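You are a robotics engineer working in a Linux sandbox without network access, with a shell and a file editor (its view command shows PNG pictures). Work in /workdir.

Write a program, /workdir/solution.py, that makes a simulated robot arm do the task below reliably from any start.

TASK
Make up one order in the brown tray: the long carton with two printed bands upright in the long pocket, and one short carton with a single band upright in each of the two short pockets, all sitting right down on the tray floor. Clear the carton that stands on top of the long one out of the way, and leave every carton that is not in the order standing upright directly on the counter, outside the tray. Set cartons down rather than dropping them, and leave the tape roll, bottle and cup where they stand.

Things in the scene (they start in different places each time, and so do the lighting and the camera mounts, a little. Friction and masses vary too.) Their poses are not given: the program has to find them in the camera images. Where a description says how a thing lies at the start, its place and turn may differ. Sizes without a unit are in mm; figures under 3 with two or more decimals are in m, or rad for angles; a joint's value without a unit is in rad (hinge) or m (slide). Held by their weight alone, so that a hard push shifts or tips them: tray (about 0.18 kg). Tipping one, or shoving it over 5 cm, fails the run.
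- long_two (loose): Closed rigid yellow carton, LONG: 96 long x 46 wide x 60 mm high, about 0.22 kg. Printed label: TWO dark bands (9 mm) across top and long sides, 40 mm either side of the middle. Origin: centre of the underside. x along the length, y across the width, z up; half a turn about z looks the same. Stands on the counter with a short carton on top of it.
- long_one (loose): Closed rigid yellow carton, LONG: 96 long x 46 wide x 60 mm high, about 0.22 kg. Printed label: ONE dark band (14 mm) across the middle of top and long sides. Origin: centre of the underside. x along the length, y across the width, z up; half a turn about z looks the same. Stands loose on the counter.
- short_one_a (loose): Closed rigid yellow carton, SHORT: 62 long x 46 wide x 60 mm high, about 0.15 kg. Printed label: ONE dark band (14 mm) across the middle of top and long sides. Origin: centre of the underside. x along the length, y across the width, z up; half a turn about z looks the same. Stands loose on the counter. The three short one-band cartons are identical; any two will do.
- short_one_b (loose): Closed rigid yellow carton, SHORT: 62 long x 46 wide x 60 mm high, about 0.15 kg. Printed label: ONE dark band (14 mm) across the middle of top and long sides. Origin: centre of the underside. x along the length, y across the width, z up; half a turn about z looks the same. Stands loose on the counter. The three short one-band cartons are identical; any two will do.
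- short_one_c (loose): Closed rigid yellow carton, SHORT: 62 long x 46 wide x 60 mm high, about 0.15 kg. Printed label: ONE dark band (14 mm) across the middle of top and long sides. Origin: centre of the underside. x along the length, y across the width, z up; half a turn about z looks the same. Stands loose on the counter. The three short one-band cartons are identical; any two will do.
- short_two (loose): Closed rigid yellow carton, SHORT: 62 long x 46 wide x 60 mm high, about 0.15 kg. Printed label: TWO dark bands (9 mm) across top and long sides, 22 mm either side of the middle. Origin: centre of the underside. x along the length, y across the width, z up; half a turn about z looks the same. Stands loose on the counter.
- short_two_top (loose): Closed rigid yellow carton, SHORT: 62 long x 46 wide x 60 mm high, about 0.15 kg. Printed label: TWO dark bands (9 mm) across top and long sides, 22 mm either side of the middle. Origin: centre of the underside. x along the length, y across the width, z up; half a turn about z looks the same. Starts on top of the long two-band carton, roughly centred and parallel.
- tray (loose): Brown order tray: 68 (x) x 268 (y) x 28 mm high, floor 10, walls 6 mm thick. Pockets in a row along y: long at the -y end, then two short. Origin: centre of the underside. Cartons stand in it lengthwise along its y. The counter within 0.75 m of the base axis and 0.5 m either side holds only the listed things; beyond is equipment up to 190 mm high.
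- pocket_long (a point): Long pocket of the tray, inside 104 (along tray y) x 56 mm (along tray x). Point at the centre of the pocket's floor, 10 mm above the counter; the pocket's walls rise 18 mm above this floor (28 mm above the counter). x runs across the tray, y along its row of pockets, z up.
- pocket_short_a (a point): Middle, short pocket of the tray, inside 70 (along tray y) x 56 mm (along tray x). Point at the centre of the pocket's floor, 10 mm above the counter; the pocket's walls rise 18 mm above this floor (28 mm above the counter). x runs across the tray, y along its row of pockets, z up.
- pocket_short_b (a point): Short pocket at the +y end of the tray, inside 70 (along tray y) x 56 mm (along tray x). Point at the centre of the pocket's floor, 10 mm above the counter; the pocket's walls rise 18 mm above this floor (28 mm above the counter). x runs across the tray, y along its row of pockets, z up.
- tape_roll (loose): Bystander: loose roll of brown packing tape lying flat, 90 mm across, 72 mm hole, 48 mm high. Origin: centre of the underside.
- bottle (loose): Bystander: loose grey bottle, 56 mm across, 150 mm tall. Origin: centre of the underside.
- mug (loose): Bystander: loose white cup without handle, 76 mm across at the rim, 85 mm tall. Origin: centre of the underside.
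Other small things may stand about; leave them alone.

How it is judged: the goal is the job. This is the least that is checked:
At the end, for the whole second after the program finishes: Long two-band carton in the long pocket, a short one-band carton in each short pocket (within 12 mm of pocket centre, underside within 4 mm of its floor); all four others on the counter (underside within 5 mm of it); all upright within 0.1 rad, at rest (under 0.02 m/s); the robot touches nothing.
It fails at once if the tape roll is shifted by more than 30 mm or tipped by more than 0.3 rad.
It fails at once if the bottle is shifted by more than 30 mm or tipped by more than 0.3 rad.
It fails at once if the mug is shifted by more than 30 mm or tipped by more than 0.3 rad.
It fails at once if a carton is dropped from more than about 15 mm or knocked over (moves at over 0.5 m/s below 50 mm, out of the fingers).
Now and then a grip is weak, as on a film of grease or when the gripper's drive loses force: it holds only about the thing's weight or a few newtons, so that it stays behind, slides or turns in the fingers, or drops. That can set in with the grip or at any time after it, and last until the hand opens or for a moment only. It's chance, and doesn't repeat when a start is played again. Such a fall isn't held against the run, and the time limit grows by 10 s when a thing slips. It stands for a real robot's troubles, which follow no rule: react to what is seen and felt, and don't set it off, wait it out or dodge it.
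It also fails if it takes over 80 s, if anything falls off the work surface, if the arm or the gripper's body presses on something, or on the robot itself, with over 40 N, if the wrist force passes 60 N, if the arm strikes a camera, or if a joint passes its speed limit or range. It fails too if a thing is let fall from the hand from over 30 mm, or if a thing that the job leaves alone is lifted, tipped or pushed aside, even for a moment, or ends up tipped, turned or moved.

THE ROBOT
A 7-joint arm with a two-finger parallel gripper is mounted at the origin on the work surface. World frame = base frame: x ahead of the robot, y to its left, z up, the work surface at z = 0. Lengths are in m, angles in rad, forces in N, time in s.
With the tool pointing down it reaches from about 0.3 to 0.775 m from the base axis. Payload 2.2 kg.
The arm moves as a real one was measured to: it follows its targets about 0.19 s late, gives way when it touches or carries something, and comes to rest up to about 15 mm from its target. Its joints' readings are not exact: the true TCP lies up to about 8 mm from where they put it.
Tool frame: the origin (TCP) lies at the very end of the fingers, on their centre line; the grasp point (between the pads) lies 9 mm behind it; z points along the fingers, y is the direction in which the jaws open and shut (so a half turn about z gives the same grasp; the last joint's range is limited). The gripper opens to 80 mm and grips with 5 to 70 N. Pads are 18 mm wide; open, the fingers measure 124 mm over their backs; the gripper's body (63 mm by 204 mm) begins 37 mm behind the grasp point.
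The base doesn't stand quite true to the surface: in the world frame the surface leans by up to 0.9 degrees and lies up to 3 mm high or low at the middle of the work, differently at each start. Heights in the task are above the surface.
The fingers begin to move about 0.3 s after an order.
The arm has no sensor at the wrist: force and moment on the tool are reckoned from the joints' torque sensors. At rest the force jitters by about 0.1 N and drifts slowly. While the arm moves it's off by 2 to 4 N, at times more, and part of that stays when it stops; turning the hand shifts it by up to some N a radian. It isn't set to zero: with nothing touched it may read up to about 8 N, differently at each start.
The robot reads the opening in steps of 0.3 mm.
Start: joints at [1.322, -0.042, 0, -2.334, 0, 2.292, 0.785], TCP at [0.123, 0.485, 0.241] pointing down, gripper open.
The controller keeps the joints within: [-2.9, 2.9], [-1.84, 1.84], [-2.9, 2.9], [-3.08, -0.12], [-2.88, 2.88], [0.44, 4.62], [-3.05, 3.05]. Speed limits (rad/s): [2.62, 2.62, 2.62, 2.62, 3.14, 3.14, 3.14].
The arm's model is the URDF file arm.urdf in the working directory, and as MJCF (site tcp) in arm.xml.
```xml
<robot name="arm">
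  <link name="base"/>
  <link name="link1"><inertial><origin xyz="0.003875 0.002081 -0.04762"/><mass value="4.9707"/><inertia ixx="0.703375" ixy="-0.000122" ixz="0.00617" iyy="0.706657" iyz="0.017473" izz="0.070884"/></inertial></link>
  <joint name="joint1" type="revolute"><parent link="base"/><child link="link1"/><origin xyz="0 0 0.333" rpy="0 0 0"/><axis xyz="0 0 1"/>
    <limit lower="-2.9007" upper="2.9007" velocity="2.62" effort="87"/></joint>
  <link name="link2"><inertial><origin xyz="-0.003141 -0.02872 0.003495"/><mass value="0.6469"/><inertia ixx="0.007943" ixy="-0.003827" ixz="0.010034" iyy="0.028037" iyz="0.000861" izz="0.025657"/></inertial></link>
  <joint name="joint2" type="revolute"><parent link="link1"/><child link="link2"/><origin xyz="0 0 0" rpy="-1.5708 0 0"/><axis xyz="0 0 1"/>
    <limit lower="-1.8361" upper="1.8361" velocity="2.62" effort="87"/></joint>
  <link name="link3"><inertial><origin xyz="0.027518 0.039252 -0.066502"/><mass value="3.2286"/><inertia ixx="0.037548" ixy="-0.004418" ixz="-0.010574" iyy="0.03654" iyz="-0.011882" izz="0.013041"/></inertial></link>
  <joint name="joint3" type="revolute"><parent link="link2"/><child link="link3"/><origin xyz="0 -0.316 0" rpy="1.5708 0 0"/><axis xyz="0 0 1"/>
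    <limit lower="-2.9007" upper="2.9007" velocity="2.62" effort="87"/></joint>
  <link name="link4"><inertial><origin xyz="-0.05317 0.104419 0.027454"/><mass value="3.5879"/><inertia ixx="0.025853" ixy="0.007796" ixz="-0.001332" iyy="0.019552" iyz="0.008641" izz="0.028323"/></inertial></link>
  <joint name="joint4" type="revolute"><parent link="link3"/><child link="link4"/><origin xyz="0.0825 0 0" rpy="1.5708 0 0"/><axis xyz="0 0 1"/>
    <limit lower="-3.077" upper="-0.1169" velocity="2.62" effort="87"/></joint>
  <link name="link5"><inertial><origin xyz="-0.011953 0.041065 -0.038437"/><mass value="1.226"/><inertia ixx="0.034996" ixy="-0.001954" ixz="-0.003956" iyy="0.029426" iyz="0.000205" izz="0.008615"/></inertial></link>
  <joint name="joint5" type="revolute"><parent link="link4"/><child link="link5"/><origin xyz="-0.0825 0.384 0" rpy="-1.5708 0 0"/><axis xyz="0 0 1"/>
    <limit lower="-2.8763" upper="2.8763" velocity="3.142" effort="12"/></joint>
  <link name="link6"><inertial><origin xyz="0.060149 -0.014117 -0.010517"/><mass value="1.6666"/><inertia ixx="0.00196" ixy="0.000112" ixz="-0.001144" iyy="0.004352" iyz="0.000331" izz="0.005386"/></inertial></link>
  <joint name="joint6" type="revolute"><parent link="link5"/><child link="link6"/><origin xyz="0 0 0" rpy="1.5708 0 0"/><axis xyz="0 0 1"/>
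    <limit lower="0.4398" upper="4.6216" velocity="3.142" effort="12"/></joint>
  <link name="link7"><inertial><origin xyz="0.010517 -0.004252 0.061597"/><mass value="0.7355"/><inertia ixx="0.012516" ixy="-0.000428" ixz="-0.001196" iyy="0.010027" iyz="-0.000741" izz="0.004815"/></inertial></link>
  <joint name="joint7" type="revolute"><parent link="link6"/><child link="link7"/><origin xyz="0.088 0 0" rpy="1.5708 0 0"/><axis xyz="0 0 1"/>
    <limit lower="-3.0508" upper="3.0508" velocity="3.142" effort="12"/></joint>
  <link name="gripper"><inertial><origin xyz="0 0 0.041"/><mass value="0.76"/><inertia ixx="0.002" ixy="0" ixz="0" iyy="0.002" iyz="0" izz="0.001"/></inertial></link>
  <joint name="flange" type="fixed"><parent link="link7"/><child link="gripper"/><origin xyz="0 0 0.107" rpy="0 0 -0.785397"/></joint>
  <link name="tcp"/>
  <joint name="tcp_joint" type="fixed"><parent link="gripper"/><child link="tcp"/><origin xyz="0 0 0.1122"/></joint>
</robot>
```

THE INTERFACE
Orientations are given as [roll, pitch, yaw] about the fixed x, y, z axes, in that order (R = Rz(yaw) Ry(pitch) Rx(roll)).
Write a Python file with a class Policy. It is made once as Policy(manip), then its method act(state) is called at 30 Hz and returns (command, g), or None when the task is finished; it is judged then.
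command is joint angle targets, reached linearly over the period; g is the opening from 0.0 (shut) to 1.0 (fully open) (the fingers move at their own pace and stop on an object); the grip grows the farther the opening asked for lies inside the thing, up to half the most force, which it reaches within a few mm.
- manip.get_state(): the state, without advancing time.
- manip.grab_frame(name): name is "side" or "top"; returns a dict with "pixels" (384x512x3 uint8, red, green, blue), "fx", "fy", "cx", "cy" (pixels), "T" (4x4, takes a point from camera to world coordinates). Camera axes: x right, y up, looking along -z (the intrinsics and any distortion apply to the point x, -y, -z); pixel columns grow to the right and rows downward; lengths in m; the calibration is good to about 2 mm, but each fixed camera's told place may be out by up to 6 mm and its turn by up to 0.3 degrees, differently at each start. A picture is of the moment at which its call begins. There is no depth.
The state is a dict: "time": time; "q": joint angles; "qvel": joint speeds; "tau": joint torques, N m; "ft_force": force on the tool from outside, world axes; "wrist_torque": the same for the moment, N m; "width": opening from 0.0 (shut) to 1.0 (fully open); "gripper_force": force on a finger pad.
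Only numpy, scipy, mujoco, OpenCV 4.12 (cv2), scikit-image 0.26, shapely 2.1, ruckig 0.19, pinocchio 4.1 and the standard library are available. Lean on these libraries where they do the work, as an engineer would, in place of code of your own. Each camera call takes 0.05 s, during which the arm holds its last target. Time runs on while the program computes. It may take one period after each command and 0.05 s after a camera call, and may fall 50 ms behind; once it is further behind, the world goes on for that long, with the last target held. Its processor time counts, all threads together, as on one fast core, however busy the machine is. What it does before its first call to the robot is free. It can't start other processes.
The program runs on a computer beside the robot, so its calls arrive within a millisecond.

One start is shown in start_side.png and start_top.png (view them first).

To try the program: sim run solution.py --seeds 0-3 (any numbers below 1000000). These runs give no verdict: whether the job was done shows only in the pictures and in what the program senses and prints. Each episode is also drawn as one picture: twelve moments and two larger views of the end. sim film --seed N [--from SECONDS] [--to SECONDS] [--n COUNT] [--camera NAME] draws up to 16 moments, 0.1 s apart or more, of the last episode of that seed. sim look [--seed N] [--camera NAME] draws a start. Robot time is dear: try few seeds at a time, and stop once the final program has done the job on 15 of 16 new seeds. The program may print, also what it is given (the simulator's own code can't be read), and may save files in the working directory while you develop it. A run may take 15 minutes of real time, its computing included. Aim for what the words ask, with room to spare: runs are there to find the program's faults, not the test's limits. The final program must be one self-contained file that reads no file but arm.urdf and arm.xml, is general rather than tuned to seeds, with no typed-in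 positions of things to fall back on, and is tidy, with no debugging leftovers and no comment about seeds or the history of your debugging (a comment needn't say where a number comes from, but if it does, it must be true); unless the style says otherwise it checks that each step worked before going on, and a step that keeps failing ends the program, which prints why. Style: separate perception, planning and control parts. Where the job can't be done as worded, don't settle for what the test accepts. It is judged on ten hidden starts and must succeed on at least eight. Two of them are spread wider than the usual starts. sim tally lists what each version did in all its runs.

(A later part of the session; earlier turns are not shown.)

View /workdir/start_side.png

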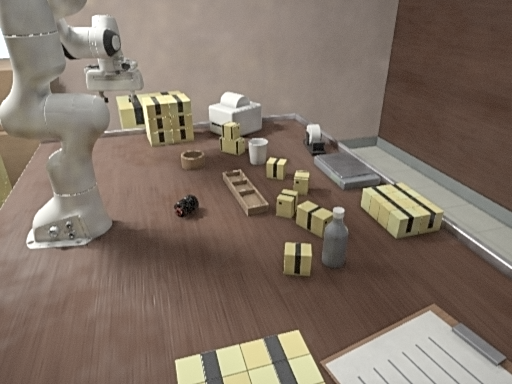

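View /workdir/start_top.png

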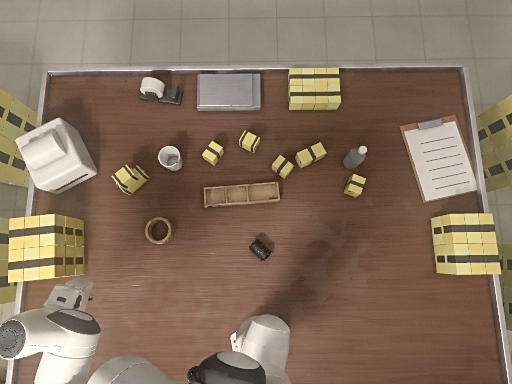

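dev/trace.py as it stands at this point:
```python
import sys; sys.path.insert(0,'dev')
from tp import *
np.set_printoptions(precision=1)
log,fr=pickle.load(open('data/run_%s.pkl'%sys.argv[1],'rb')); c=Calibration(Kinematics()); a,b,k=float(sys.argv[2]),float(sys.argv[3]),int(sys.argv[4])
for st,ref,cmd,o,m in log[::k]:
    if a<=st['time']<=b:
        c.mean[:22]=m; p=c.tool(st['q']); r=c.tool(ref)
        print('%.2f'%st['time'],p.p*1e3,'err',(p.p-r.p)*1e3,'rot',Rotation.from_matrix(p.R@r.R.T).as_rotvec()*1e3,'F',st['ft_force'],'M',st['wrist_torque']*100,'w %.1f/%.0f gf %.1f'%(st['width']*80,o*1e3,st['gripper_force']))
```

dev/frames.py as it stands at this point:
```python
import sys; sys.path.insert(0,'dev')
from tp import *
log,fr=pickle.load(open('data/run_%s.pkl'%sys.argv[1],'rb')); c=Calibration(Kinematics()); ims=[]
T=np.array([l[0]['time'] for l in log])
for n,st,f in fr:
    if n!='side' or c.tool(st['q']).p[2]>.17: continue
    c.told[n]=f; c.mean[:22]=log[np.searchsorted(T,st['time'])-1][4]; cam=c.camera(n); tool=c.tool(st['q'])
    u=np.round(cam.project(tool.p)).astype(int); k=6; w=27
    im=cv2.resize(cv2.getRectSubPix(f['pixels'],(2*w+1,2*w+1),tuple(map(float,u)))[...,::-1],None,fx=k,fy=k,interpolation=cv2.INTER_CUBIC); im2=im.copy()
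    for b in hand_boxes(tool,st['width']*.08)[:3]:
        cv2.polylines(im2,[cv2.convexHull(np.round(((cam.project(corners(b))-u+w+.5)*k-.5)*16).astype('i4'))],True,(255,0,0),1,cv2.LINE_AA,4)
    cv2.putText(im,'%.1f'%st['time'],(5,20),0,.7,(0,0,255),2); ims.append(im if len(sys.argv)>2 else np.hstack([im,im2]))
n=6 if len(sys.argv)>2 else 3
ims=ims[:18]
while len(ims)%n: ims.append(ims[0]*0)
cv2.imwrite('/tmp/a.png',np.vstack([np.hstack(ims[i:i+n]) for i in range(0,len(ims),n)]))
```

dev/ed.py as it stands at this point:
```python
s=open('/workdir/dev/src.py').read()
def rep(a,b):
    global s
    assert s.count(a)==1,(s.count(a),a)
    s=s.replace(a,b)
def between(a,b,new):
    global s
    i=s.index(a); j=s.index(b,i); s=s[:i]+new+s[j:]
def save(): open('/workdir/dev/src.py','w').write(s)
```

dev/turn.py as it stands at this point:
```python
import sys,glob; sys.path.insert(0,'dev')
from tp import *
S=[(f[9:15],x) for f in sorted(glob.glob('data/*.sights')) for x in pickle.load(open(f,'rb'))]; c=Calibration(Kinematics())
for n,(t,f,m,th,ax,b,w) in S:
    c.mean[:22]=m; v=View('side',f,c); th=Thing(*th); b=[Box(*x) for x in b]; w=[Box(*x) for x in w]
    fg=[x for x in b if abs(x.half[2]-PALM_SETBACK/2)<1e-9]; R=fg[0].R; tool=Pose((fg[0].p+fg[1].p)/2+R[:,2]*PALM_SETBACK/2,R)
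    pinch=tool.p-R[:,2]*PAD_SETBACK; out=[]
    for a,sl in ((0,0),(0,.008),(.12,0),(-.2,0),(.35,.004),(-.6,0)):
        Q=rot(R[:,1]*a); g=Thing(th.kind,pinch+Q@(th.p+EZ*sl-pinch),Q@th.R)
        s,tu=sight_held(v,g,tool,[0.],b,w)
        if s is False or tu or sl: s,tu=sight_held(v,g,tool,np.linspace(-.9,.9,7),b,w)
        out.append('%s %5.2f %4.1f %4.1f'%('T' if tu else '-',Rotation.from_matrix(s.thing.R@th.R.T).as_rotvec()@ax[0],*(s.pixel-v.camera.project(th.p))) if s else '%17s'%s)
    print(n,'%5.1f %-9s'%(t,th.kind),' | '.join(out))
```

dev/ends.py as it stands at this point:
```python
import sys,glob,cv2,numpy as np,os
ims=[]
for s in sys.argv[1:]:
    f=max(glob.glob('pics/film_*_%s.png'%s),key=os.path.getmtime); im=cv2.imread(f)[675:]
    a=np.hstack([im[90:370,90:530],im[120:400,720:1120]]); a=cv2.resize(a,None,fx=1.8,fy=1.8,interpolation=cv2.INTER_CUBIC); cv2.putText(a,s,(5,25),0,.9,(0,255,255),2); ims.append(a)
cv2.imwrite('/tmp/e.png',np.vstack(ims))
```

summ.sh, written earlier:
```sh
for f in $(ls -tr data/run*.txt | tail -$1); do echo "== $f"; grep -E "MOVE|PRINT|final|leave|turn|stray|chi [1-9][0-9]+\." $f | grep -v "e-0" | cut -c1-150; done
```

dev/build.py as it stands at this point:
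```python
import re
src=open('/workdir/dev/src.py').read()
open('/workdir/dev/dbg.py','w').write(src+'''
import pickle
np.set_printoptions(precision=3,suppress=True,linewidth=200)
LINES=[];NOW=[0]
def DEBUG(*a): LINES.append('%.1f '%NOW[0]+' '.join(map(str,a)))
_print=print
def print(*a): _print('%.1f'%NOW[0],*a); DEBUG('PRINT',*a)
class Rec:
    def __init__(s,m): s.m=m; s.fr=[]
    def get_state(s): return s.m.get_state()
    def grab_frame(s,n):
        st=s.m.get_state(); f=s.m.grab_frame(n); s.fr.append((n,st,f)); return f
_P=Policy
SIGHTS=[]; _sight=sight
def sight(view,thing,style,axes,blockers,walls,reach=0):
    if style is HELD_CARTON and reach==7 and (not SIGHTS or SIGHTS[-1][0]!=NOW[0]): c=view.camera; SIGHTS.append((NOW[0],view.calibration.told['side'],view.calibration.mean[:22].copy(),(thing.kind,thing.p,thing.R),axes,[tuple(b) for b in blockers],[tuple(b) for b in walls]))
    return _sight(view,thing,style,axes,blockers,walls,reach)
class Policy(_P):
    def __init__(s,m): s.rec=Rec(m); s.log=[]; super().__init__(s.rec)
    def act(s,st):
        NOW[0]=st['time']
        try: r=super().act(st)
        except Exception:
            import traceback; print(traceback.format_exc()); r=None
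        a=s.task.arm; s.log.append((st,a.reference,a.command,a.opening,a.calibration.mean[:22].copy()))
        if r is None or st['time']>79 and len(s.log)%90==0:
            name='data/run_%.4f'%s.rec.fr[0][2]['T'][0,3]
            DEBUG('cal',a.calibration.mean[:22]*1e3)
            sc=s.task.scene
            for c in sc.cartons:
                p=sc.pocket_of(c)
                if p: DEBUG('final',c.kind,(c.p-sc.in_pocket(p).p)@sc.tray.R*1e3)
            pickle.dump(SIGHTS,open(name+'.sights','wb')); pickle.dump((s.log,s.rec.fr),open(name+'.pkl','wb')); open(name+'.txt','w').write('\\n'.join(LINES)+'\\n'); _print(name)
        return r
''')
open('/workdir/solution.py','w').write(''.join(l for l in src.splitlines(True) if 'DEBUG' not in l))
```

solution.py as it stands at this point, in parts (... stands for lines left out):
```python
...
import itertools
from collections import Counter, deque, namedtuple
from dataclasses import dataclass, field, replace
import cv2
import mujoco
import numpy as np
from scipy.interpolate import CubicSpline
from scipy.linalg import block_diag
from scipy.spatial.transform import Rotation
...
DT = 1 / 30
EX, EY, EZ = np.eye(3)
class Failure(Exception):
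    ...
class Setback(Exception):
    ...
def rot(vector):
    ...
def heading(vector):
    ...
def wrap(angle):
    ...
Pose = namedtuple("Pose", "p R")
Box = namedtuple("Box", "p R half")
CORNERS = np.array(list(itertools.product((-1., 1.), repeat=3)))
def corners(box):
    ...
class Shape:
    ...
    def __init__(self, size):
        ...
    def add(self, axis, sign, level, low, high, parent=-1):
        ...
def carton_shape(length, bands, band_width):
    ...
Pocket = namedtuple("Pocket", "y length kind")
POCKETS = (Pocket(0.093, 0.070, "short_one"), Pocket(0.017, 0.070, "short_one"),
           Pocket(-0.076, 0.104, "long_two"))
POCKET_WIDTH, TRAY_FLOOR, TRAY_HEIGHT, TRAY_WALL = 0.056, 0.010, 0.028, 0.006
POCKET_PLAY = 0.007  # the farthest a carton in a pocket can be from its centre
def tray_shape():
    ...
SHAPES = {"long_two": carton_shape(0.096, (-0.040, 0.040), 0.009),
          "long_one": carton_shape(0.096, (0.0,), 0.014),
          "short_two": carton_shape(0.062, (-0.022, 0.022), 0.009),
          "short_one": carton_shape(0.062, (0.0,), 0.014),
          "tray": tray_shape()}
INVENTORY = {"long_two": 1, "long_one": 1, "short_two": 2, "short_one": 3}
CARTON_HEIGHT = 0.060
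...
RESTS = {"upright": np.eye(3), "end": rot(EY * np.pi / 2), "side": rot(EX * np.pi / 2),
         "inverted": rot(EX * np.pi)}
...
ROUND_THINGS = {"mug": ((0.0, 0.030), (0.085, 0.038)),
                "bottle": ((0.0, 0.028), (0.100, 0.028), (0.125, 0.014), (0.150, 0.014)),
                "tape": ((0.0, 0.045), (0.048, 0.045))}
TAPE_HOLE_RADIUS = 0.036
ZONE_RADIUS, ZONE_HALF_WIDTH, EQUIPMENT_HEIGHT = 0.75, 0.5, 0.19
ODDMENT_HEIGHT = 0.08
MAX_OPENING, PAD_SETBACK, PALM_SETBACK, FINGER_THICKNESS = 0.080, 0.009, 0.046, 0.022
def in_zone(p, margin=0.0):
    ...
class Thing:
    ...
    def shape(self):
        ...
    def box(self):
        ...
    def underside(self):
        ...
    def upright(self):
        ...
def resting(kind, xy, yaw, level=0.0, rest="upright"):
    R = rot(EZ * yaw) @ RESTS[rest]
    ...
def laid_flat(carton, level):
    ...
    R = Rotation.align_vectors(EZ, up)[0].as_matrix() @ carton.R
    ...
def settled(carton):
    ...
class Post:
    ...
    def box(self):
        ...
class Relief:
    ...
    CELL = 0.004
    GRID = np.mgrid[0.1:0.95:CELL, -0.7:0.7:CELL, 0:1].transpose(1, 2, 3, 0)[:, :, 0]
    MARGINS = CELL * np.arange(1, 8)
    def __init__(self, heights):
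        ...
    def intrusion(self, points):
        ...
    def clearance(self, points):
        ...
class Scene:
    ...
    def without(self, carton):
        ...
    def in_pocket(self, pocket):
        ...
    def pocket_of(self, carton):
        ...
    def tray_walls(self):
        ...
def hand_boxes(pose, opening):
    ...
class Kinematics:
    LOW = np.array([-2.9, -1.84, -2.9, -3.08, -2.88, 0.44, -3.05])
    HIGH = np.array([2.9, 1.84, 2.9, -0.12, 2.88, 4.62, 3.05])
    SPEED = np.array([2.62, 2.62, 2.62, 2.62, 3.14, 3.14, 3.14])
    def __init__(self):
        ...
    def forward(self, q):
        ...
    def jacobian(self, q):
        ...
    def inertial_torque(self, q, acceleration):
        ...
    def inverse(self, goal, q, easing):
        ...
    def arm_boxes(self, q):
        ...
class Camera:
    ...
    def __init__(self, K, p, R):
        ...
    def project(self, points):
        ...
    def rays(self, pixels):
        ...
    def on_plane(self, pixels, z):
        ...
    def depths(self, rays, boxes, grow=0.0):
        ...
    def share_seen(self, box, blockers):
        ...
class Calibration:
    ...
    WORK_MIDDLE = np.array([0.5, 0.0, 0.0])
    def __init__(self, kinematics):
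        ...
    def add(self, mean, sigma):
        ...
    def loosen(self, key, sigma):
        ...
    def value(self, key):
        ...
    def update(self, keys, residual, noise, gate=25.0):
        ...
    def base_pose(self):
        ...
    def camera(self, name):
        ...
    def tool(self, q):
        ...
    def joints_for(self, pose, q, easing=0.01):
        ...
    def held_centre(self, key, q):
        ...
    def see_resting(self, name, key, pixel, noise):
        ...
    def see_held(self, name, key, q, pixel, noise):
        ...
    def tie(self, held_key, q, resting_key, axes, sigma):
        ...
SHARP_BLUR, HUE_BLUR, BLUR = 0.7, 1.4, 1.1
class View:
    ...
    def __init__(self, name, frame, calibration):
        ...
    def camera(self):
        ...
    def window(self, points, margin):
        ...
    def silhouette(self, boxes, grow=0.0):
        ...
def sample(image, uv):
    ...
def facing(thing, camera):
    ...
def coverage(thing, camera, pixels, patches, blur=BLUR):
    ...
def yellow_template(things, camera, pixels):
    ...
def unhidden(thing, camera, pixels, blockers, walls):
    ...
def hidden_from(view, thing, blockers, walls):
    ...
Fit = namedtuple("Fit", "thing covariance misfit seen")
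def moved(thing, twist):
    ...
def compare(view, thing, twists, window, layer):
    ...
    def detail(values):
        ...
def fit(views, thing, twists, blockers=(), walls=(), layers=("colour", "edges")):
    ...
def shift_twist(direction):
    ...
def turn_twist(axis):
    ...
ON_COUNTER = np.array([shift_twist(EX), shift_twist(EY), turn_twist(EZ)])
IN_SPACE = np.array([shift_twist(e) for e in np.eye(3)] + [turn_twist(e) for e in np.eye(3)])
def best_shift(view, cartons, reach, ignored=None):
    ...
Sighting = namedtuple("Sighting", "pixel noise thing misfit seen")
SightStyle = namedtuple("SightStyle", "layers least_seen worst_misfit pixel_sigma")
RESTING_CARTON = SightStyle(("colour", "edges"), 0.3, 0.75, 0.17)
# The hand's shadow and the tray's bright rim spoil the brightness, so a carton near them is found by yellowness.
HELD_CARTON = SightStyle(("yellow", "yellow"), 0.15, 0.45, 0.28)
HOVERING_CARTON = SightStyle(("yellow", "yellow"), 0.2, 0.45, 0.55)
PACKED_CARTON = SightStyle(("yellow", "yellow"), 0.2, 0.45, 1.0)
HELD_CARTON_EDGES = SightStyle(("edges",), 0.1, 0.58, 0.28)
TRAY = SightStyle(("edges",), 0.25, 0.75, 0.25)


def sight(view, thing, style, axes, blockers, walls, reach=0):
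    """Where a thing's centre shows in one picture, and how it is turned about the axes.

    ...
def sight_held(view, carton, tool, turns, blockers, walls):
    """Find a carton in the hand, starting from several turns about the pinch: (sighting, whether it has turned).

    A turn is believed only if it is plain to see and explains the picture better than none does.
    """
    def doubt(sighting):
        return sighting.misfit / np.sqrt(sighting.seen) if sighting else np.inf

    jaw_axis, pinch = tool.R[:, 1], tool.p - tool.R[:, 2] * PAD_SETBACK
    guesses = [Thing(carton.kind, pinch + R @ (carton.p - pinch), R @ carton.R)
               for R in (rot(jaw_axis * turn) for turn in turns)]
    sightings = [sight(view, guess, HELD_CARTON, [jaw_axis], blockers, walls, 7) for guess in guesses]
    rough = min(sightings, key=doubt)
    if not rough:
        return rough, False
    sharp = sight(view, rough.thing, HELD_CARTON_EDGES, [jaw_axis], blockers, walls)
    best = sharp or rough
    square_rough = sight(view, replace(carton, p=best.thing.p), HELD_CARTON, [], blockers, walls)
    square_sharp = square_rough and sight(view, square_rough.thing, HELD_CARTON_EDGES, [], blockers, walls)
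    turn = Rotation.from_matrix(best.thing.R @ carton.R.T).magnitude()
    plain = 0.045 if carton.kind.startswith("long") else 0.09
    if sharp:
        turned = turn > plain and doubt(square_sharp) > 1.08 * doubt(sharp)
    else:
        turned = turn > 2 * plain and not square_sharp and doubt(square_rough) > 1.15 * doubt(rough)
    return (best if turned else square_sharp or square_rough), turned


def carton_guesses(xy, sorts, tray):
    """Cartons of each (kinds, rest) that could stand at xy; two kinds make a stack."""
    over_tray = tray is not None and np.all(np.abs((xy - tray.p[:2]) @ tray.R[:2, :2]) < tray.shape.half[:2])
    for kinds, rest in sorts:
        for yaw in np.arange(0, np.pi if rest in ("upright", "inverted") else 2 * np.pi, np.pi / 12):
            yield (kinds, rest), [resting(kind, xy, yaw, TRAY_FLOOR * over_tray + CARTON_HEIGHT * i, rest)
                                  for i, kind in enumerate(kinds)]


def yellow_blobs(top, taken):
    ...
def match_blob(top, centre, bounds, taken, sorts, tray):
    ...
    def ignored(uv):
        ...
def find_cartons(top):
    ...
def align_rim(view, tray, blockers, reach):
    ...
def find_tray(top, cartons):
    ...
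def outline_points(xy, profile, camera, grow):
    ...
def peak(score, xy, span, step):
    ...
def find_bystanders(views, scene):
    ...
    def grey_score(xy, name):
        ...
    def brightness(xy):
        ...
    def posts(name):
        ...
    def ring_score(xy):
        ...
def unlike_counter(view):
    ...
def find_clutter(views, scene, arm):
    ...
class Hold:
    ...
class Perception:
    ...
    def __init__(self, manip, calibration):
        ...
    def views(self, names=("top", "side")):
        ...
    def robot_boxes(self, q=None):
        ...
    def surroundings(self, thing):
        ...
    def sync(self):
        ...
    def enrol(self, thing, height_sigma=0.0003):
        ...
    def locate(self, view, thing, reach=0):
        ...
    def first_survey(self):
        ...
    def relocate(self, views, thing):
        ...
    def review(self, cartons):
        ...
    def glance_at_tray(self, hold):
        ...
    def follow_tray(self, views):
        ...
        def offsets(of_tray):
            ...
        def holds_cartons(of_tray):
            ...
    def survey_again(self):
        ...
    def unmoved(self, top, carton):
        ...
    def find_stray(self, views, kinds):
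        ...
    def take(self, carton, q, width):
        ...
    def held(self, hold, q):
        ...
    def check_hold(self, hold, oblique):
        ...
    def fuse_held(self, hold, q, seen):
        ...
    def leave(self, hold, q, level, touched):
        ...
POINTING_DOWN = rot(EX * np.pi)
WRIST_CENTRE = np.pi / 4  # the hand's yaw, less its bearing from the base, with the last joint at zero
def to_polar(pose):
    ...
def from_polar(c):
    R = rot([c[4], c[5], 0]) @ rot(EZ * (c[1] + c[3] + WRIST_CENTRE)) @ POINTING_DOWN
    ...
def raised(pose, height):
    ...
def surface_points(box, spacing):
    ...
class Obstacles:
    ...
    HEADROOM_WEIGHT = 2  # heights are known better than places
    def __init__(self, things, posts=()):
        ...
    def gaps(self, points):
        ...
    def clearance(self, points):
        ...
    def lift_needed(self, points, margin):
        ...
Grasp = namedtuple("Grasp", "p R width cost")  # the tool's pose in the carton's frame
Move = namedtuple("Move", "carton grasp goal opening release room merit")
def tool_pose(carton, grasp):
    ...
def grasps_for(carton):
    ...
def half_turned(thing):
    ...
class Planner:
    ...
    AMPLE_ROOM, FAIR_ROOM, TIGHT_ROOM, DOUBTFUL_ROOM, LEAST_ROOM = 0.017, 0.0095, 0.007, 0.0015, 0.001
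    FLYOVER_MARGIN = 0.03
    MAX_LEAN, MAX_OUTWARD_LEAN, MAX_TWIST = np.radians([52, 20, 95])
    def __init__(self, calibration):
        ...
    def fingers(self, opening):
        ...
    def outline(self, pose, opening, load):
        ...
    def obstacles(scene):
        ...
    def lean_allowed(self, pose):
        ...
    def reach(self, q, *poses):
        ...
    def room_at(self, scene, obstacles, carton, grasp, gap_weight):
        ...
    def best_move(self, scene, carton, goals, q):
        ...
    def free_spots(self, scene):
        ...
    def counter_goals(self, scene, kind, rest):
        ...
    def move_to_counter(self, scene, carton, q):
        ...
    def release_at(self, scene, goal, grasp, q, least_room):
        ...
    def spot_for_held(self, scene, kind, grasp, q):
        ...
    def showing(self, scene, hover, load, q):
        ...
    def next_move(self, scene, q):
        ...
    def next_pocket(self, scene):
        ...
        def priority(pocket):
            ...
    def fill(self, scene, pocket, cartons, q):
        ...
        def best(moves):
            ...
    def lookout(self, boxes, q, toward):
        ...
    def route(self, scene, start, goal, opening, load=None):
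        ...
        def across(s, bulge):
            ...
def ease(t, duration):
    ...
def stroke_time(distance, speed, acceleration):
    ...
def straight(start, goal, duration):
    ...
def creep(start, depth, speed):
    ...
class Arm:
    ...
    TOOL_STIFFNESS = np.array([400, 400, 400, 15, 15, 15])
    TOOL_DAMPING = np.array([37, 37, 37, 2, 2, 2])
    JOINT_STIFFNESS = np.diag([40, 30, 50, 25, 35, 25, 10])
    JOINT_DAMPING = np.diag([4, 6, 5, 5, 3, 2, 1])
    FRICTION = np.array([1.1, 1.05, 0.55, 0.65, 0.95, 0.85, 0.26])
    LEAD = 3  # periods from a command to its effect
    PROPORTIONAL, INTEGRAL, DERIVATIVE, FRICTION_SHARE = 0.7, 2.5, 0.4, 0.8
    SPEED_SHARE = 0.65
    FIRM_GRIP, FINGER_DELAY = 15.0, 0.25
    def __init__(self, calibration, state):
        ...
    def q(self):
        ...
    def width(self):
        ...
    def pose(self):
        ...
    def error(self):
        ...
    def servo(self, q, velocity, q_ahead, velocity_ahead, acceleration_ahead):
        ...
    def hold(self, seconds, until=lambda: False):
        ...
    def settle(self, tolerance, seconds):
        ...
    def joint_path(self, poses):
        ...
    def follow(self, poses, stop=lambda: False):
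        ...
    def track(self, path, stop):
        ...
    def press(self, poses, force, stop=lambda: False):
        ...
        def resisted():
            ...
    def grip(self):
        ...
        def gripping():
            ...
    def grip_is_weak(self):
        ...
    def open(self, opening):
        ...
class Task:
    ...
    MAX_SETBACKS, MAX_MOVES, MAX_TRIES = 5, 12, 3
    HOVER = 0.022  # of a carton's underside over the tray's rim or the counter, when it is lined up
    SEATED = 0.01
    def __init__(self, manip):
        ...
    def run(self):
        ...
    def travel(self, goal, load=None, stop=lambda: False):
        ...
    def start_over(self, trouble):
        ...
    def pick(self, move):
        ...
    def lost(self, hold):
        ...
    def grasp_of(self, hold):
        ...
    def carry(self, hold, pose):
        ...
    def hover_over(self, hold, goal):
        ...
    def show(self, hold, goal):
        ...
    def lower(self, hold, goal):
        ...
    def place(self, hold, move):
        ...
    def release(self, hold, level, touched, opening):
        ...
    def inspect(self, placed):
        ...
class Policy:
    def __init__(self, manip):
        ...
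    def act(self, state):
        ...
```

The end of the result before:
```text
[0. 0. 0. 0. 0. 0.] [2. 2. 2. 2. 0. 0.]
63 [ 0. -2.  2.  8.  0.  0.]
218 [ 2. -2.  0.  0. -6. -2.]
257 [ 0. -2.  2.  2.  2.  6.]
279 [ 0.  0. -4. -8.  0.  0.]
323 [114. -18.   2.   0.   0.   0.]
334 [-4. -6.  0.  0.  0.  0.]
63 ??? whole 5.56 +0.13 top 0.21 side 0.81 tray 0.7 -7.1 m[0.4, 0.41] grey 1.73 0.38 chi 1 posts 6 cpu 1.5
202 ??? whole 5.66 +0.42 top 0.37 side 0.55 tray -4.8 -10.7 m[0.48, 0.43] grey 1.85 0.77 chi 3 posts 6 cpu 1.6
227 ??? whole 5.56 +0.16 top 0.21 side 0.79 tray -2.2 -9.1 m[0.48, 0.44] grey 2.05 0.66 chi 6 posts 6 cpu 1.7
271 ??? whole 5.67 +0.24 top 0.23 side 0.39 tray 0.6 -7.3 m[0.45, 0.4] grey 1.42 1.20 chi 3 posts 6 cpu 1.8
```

```bash
cd /workdir && export OMP_NUM_THREADS=1; python dev/build.py; sim run dev/dbg.py --seeds 112-113 | grep -v drawn; sh dev/summ.sh 2
```

```text
seed 112: ran (47.33 s, 1.23 s of it while the program computed)
  peaks (forces smoothed over 0.04 s; joint_speed as a share of its limit): {'wrist_N': 10.19, 'joint_speed': 0.6}
  printed:
    45.9 The order is complete.
    data/run_0.2193
seed 113: ran (48.84 s, 1.11 s of it while the program computed)
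  peaks (forces smoothed over 0.04 s; joint_speed as a share of its limit): {'wrist_N': 9.97, 'joint_speed': 0.61}
  printed:
    47.4 The order is complete.
    data/run_0.2415
2 run
== data/run_0.2415.txt
0.0 MOVE short_two [0.676 0.06  0.09 ] -> [ 0.6  -0.02  0.03] room 0.0170 merit 0.0170 0.08 0.072 [0.    0.    0.003]
6.1   hold turn 0.0020301491694931905
8.3   leave: underside 0.0001
10.8 MOVE short_one [0.636 0.212 0.03 ] -> [0.482 0.086 0.04 ] room 0.0170 merit 0.0170 0.08 0.08 [0.    0.    0.003]
17.3   hold turn 0.12661665314285345
20.0   leave: underside 0.0014
22.8 MOVE short_one [0.4   0.463 0.03 ] -> [0.486 0.009 0.04 ] room 0.0170 merit 0.0170 0.08 0.08 [0.    0.    0.003]
30.9   hold turn 0.006563132800803869
33.9   leave: underside 0.0001
36.3 MOVE long_two [0.672 0.056 0.03 ] -> [ 0.489 -0.082  0.04 ] room 0.0170 merit 0.0150 0.08 0.08 [-0.01   0.     0.003]
41.8   hold turn 0.03632134456684644
44.9   leave: underside 0.0010
47.4 PRINT The order is complete.
47.4 final short_one [3.207 0.521 0.   ]
47.4 final short_one [ 2.615 -0.449  0.   ]
47.4 final long_two [2.376 0.852 0.   ]
== data/run_0.2193.txt
0.0 MOVE short_two [0.599 0.003 0.09 ] -> [0.5  0.16 0.03] room 0.0170 merit 0.0170 0.08 0.08 [0.    0.    0.003]
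6.6   hold turn 0.020140160327716906
9.1   leave: underside 0.0000
11.4 MOVE short_one [ 0.574 -0.192  0.03 ] -> [0.477 0.031 0.04 ] room 0.0170 merit 0.0170 0.08 0.072 [0.    0.    0.003]
17.1   hold turn 0.0001505547756437122
20.3   leave: underside -0.0084
22.6 MOVE short_one [0.494 0.401 0.03 ] -> [ 0.459 -0.042  0.04 ] room 0.0170 merit 0.0170 0.08 0.08 [0.    0.    0.003]
29.2   hold turn 0.025930573235590528
32.4   leave: underside -0.0004
34.9 MOVE long_two [ 0.602 -0.002  0.03 ] -> [ 0.437 -0.134  0.04 ] room 0.0170 merit 0.0170 0.08 0.08 [0.    0.    0.003]
40.4   hold turn 0.0117788112289109
43.5   leave: underside 0.0007
45.9 PRINT The order is complete.
45.9 final short_one [1.432 0.1   0.   ]
45.9 final short_one [2.36  1.121 0.   ]
45.9 final long_two [2.049 0.155 0.   ]
```

```bash
cd /workdir && export OMP_NUM_THREADS=1; python dev/trace.py 0.2193 19.2 20.6 3; grep -E "^1[78]\.|^2[02]\." data/run_0.2193.txt | cut -c1-120; grep -E "^1[78]\." data/run_0.2415.txt | cut -c1-120; python dev/frames.py 0.2415 x
```

View /tmp/a.png

```text
19.23 [477.2  30.7  62.7] err [-0.3 -0.  -0.3] rot [-0.   1.4  0. ] F [ 3.4 -0.6 -2.1] M [  4.  -10.6  47. ] w 45.5/0 gf 16.9
19.32 [477.2  30.6  58.6] err [-0.2 -0.1 -0.4] rot [-0.2  1.   0. ] F [ 3.3 -0.5 -2.3] M [ 9.  -8.9 48.9] w 45.5/0 gf 16.9
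19.43 [477.1  30.7  54.8] err [-0.3 -0.  -0.3] rot [-0.2  0.9  0.2] F [ 3.3 -0.3 -2.1] M [ 6.7 -9.7 51.1] w 45.5/0 gf 16.9
19.52 [477.3  30.7  51. ] err [-0.2  0.  -0.1] rot [ 0.   0.9 -0.2] F [ 3.7 -0.4 -2.5] M [12.4 -8.9 55.3] w 45.5/0 gf 16.9
19.62 [477.6  30.7  47.2] err [0.2 0.  0.2] rot [ 0.1  0.1 -0. ] F [ 3.1 -0.5 -0.8] M [27.2  8.3 54.9] w 45.5/0 gf 16.9
19.73 [478.1  30.9  44.6] err [0.7 0.2 1.6] rot [ 0.2 -2.   0.4] F [ 3.3 -0.2 -0.4] M [30.5  7.8 57.6] w 45.5/0 gf 16.9
19.82 [478.1  31.   41.7] err [0.7 0.3 2.7] rot [ 0.3 -2.4  0.2] F [ 3.4 -0.  -0.5] M [31.5  5.5 59.5] w 45.5/0 gf 16.9
19.93 [478.   30.9  37.8] err [0.6 0.3 2.7] rot [ 0.5 -2.4  0.2] F [ 2.9 -0.2 -0.1] M [26.7  3.3 54.3] w 45.5/0 gf 16.9
20.02 [478.6  30.9  35.8] err [1.2 0.3 3.5] rot [ 0.6 -5.   0.2] F [ 3.2 -0.1 -3. ] M [22.9 -5.  42.5] w 45.5/72 gf 35.0
20.12 [478.6  30.9  35.7] err [1.2 0.2 3.3] rot [ 0.5 -4.7  0.2] F [ 1.2 -0.3  3.7] M [19.2 27.  42.2] w 45.5/72 gf 35.0
20.23 [478.6  30.9  35.7] err [1.2 0.2 3.3] rot [ 0.5 -4.8  0.2] F [ 1.3 -0.1  3.8] M [20.6 26.6 42.5] w 45.5/72 gf 35.0
20.32 [478.6  30.9  35.7] err [1.2 0.2 3.3] rot [ 0.5 -4.7  0.2] F [ 1.2 -0.1  4.3] M [21.2 29.5 42.2] w 45.5/72 gf 35.0
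20.43 [477.5  30.7  33.9] err [0.1 0.  1.5] rot [ 0.2 -1.  -0. ] F [ 2.9 -0.3 -0.9] M [13.3 -4.7 42.4] w 51.7/72 gf 0.0
20.52 [476.1  30.4  30.5] err [-1.3 -0.3 -1.8] rot [-0.4  4.1 -0.3] F [ 2.8 -0.4 -1.7] M [15.3 -2.  42. ] w 61.0/72 gf 0.0
17.1   sight side short_one seen 0.45 misfit 0.12
17.1   sight side short_one seen 0.46 misfit 0.57
17.1   sight side short_one seen 0.46 misfit 0.14
17.1   sight side short_one seen 0.47 misfit 0.59
17.1   hold turn 0.0001505547756437122
17.1    upd [-0.065  0.104] chi 0.04732158330832939 sd [0.295 0.32 ]
18.2   sight side short_one seen 0.52 misfit 0.20
18.2    upd [ 0.395 -0.749] chi 1.4953245853853834 sd [0.564 0.57 ]
18.2   correct [  0.318  -0.244 -39.052]
20.3   leave: underside -0.0084
20.3    upd [ 0.     0.    -0.008] chi 0.6741237805614073 sd [0.001 0.001 0.01 ]
22.6   sight top short_one seen 0.88 misfit 0.29
22.6    upd [-0.113  0.018] chi 0.059763886279678366 sd [0.174 0.177]
22.6   sight side short_one seen 0.56 misfit 0.22
22.6    upd [-0.212 -0.43 ] chi 0.21295343086178378 sd [1.007 1.026]
22.6   sight top tray seen 0.81 misfit 0.48
22.6    upd [0.046 0.014] chi 0.012611835899789897 sd [0.256 0.252]
22.6   sight side tray seen 0.85 misfit 0.45
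22.6    upd [-0.033 -0.089] chi 0.08835564949843183 sd [0.252 0.252]
22.6 MOVE short_one [0.494 0.401 0.03 ] -> [ 0.459 -0.042  0.04 ] room 0.0170 merit 0.0170 0.08 0.08 [0.    0.    0.003]
17.3   sight side short_one seen 0.46 misfit 0.16
17.3   sight side short_one seen 0.52 misfit 0.61
17.3   sight side short_one seen 0.47 misfit 0.18
17.3   sight side short_one seen 0.53 misfit 0.61
17.3   hold turn 0.12661665314285345
17.3    upd [0.167 0.523] chi 0.9477527636537544 sd [0.299 0.315]
18.2   sight side short_one seen 0.51 misfit 0.13
18.2    upd [0.46  0.014] chi 0.4997018321640558 sd [0.559 0.562]
18.2   correct [  0.138  -0.031 -39.98 ]
```

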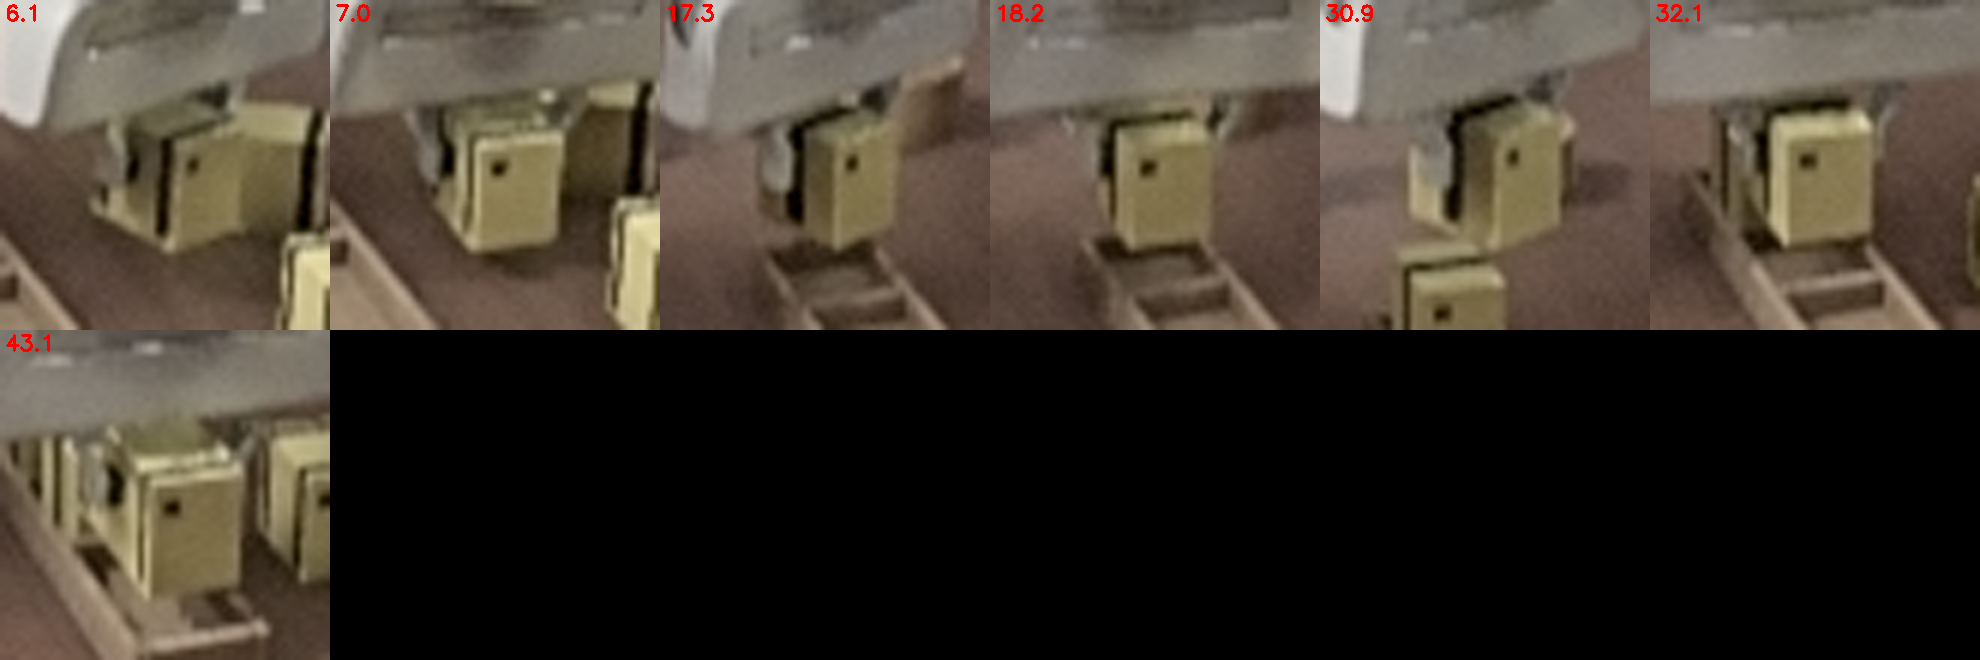

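```bash
cd /workdir && export OMP_NUM_THREADS=1; python - <<'E'
import sys; sys.path.insert(0,'dev')
from ed import *
s=open('dev/src.py').read()
a=s.index("    sharp = sight(view, rough.thing"); b=s.index("def carton_guesses")
rep(s[a:b],'''    sharp = sight(view, rough.thing, HELD_CARTON_EDGES, [jaw_axis], blockers, walls)
    best = sharp if crisp(sharp) else rough
    square_rough = sight(view, replace(carton, p=best.thing.p), HELD_CARTON, [], blockers, walls)
    square_sharp = square_rough and sight(view, square_rough.thing, HELD_CARTON_EDGES, [], blockers, walls)
    turn = Rotation.from_matrix(best.thing.R @ carton.R.T).magnitude()
    plain = 0.05 if carton.kind.startswith("long") else 0.12
    DEBUG('  hold turn', turn)
    if best is sharp:
        turned = turn > plain and doubt(square_sharp) > 1.08 * doubt(sharp)
    else:
        turned = turn > plain + 0.06 and not crisp(square_sharp) and doubt(square_rough) > 1.15 * doubt(rough)
    return (best if turned else square_sharp if crisp(square_sharp) else square_rough), turned


''')
rep('''    jaw_axis, pinch = tool.R[:, 1], tool.p - tool.R[:, 2] * PAD_SETBACK
    guesses''','''    def crisp(sighting):
        return sighting and sighting.misfit < 0.58

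    jaw_axis, pinch = tool.R[:, 1], tool.p - tool.R[:, 2] * PAD_SETBACK
    guesses''')
rep('SightStyle(("edges",), 0.1, 0.58, 0.28)','SightStyle(("edges",), 0.1, 0.9, 0.28)')
save()
E
python dev/turn.py > /tmp/turn.txt; wc -l /tmp/turn.txt; echo false:; awk '$4=="T"' /tmp/turn.txt | cut -c1-60; for k in 3 4 5 6; do cut -d'|' -f$k /tmp/turn.txt | grep -c T; done; python dev/build.py; awk 'length>120' solution.py; grep -c DEBUG solution.py; md5sum solution.py;  sim run solution.py --seeds 120-123 | grep -v drawn; python dev/ends.py 120 121 122 123
```

View /tmp/e.png

```text
70 /tmp/turn.txt
false:
0.2146  55.7 short_one T -0.35 -1.5  0.7 | T -0.35 -1.5  0.7
31
60
69
59
0
a05d25949cde1a8f2aedb78ea53719a3  solution.py
seed 120: ran (51.69 s, 0.92 s of it while the program computed)
  peaks (forces smoothed over 0.04 s; joint_speed as a share of its limit): {'wrist_N': 10.79, 'joint_speed': 0.61}
  printed:
    The grip is weak; gripping again.
    The order is complete.
seed 121: ran (51.13 s, 1.16 s of it while the program computed)
  peaks (forces smoothed over 0.04 s; joint_speed as a share of its limit): {'wrist_N': 11.43, 'joint_speed': 0.64}
  printed:
    The order is complete.
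seed 122: ran (48.72 s, 1.55 s of it while the program computed)
  peaks (forces smoothed over 0.04 s; joint_speed as a share of its limit): {'wrist_N': 10.52, 'joint_speed': 0.64}
  printed:
    The carton has slipped in the fingers; allowing for that.
    The order is complete.
seed 123: ran (48.06 s, 1.09 s of it while the program computed)
  peaks (forces smoothed over 0.04 s; joint_speed as a share of its limit): {'wrist_N': 9.26, 'joint_speed': 0.61}
  printed:
    The order is complete.
4 run
```

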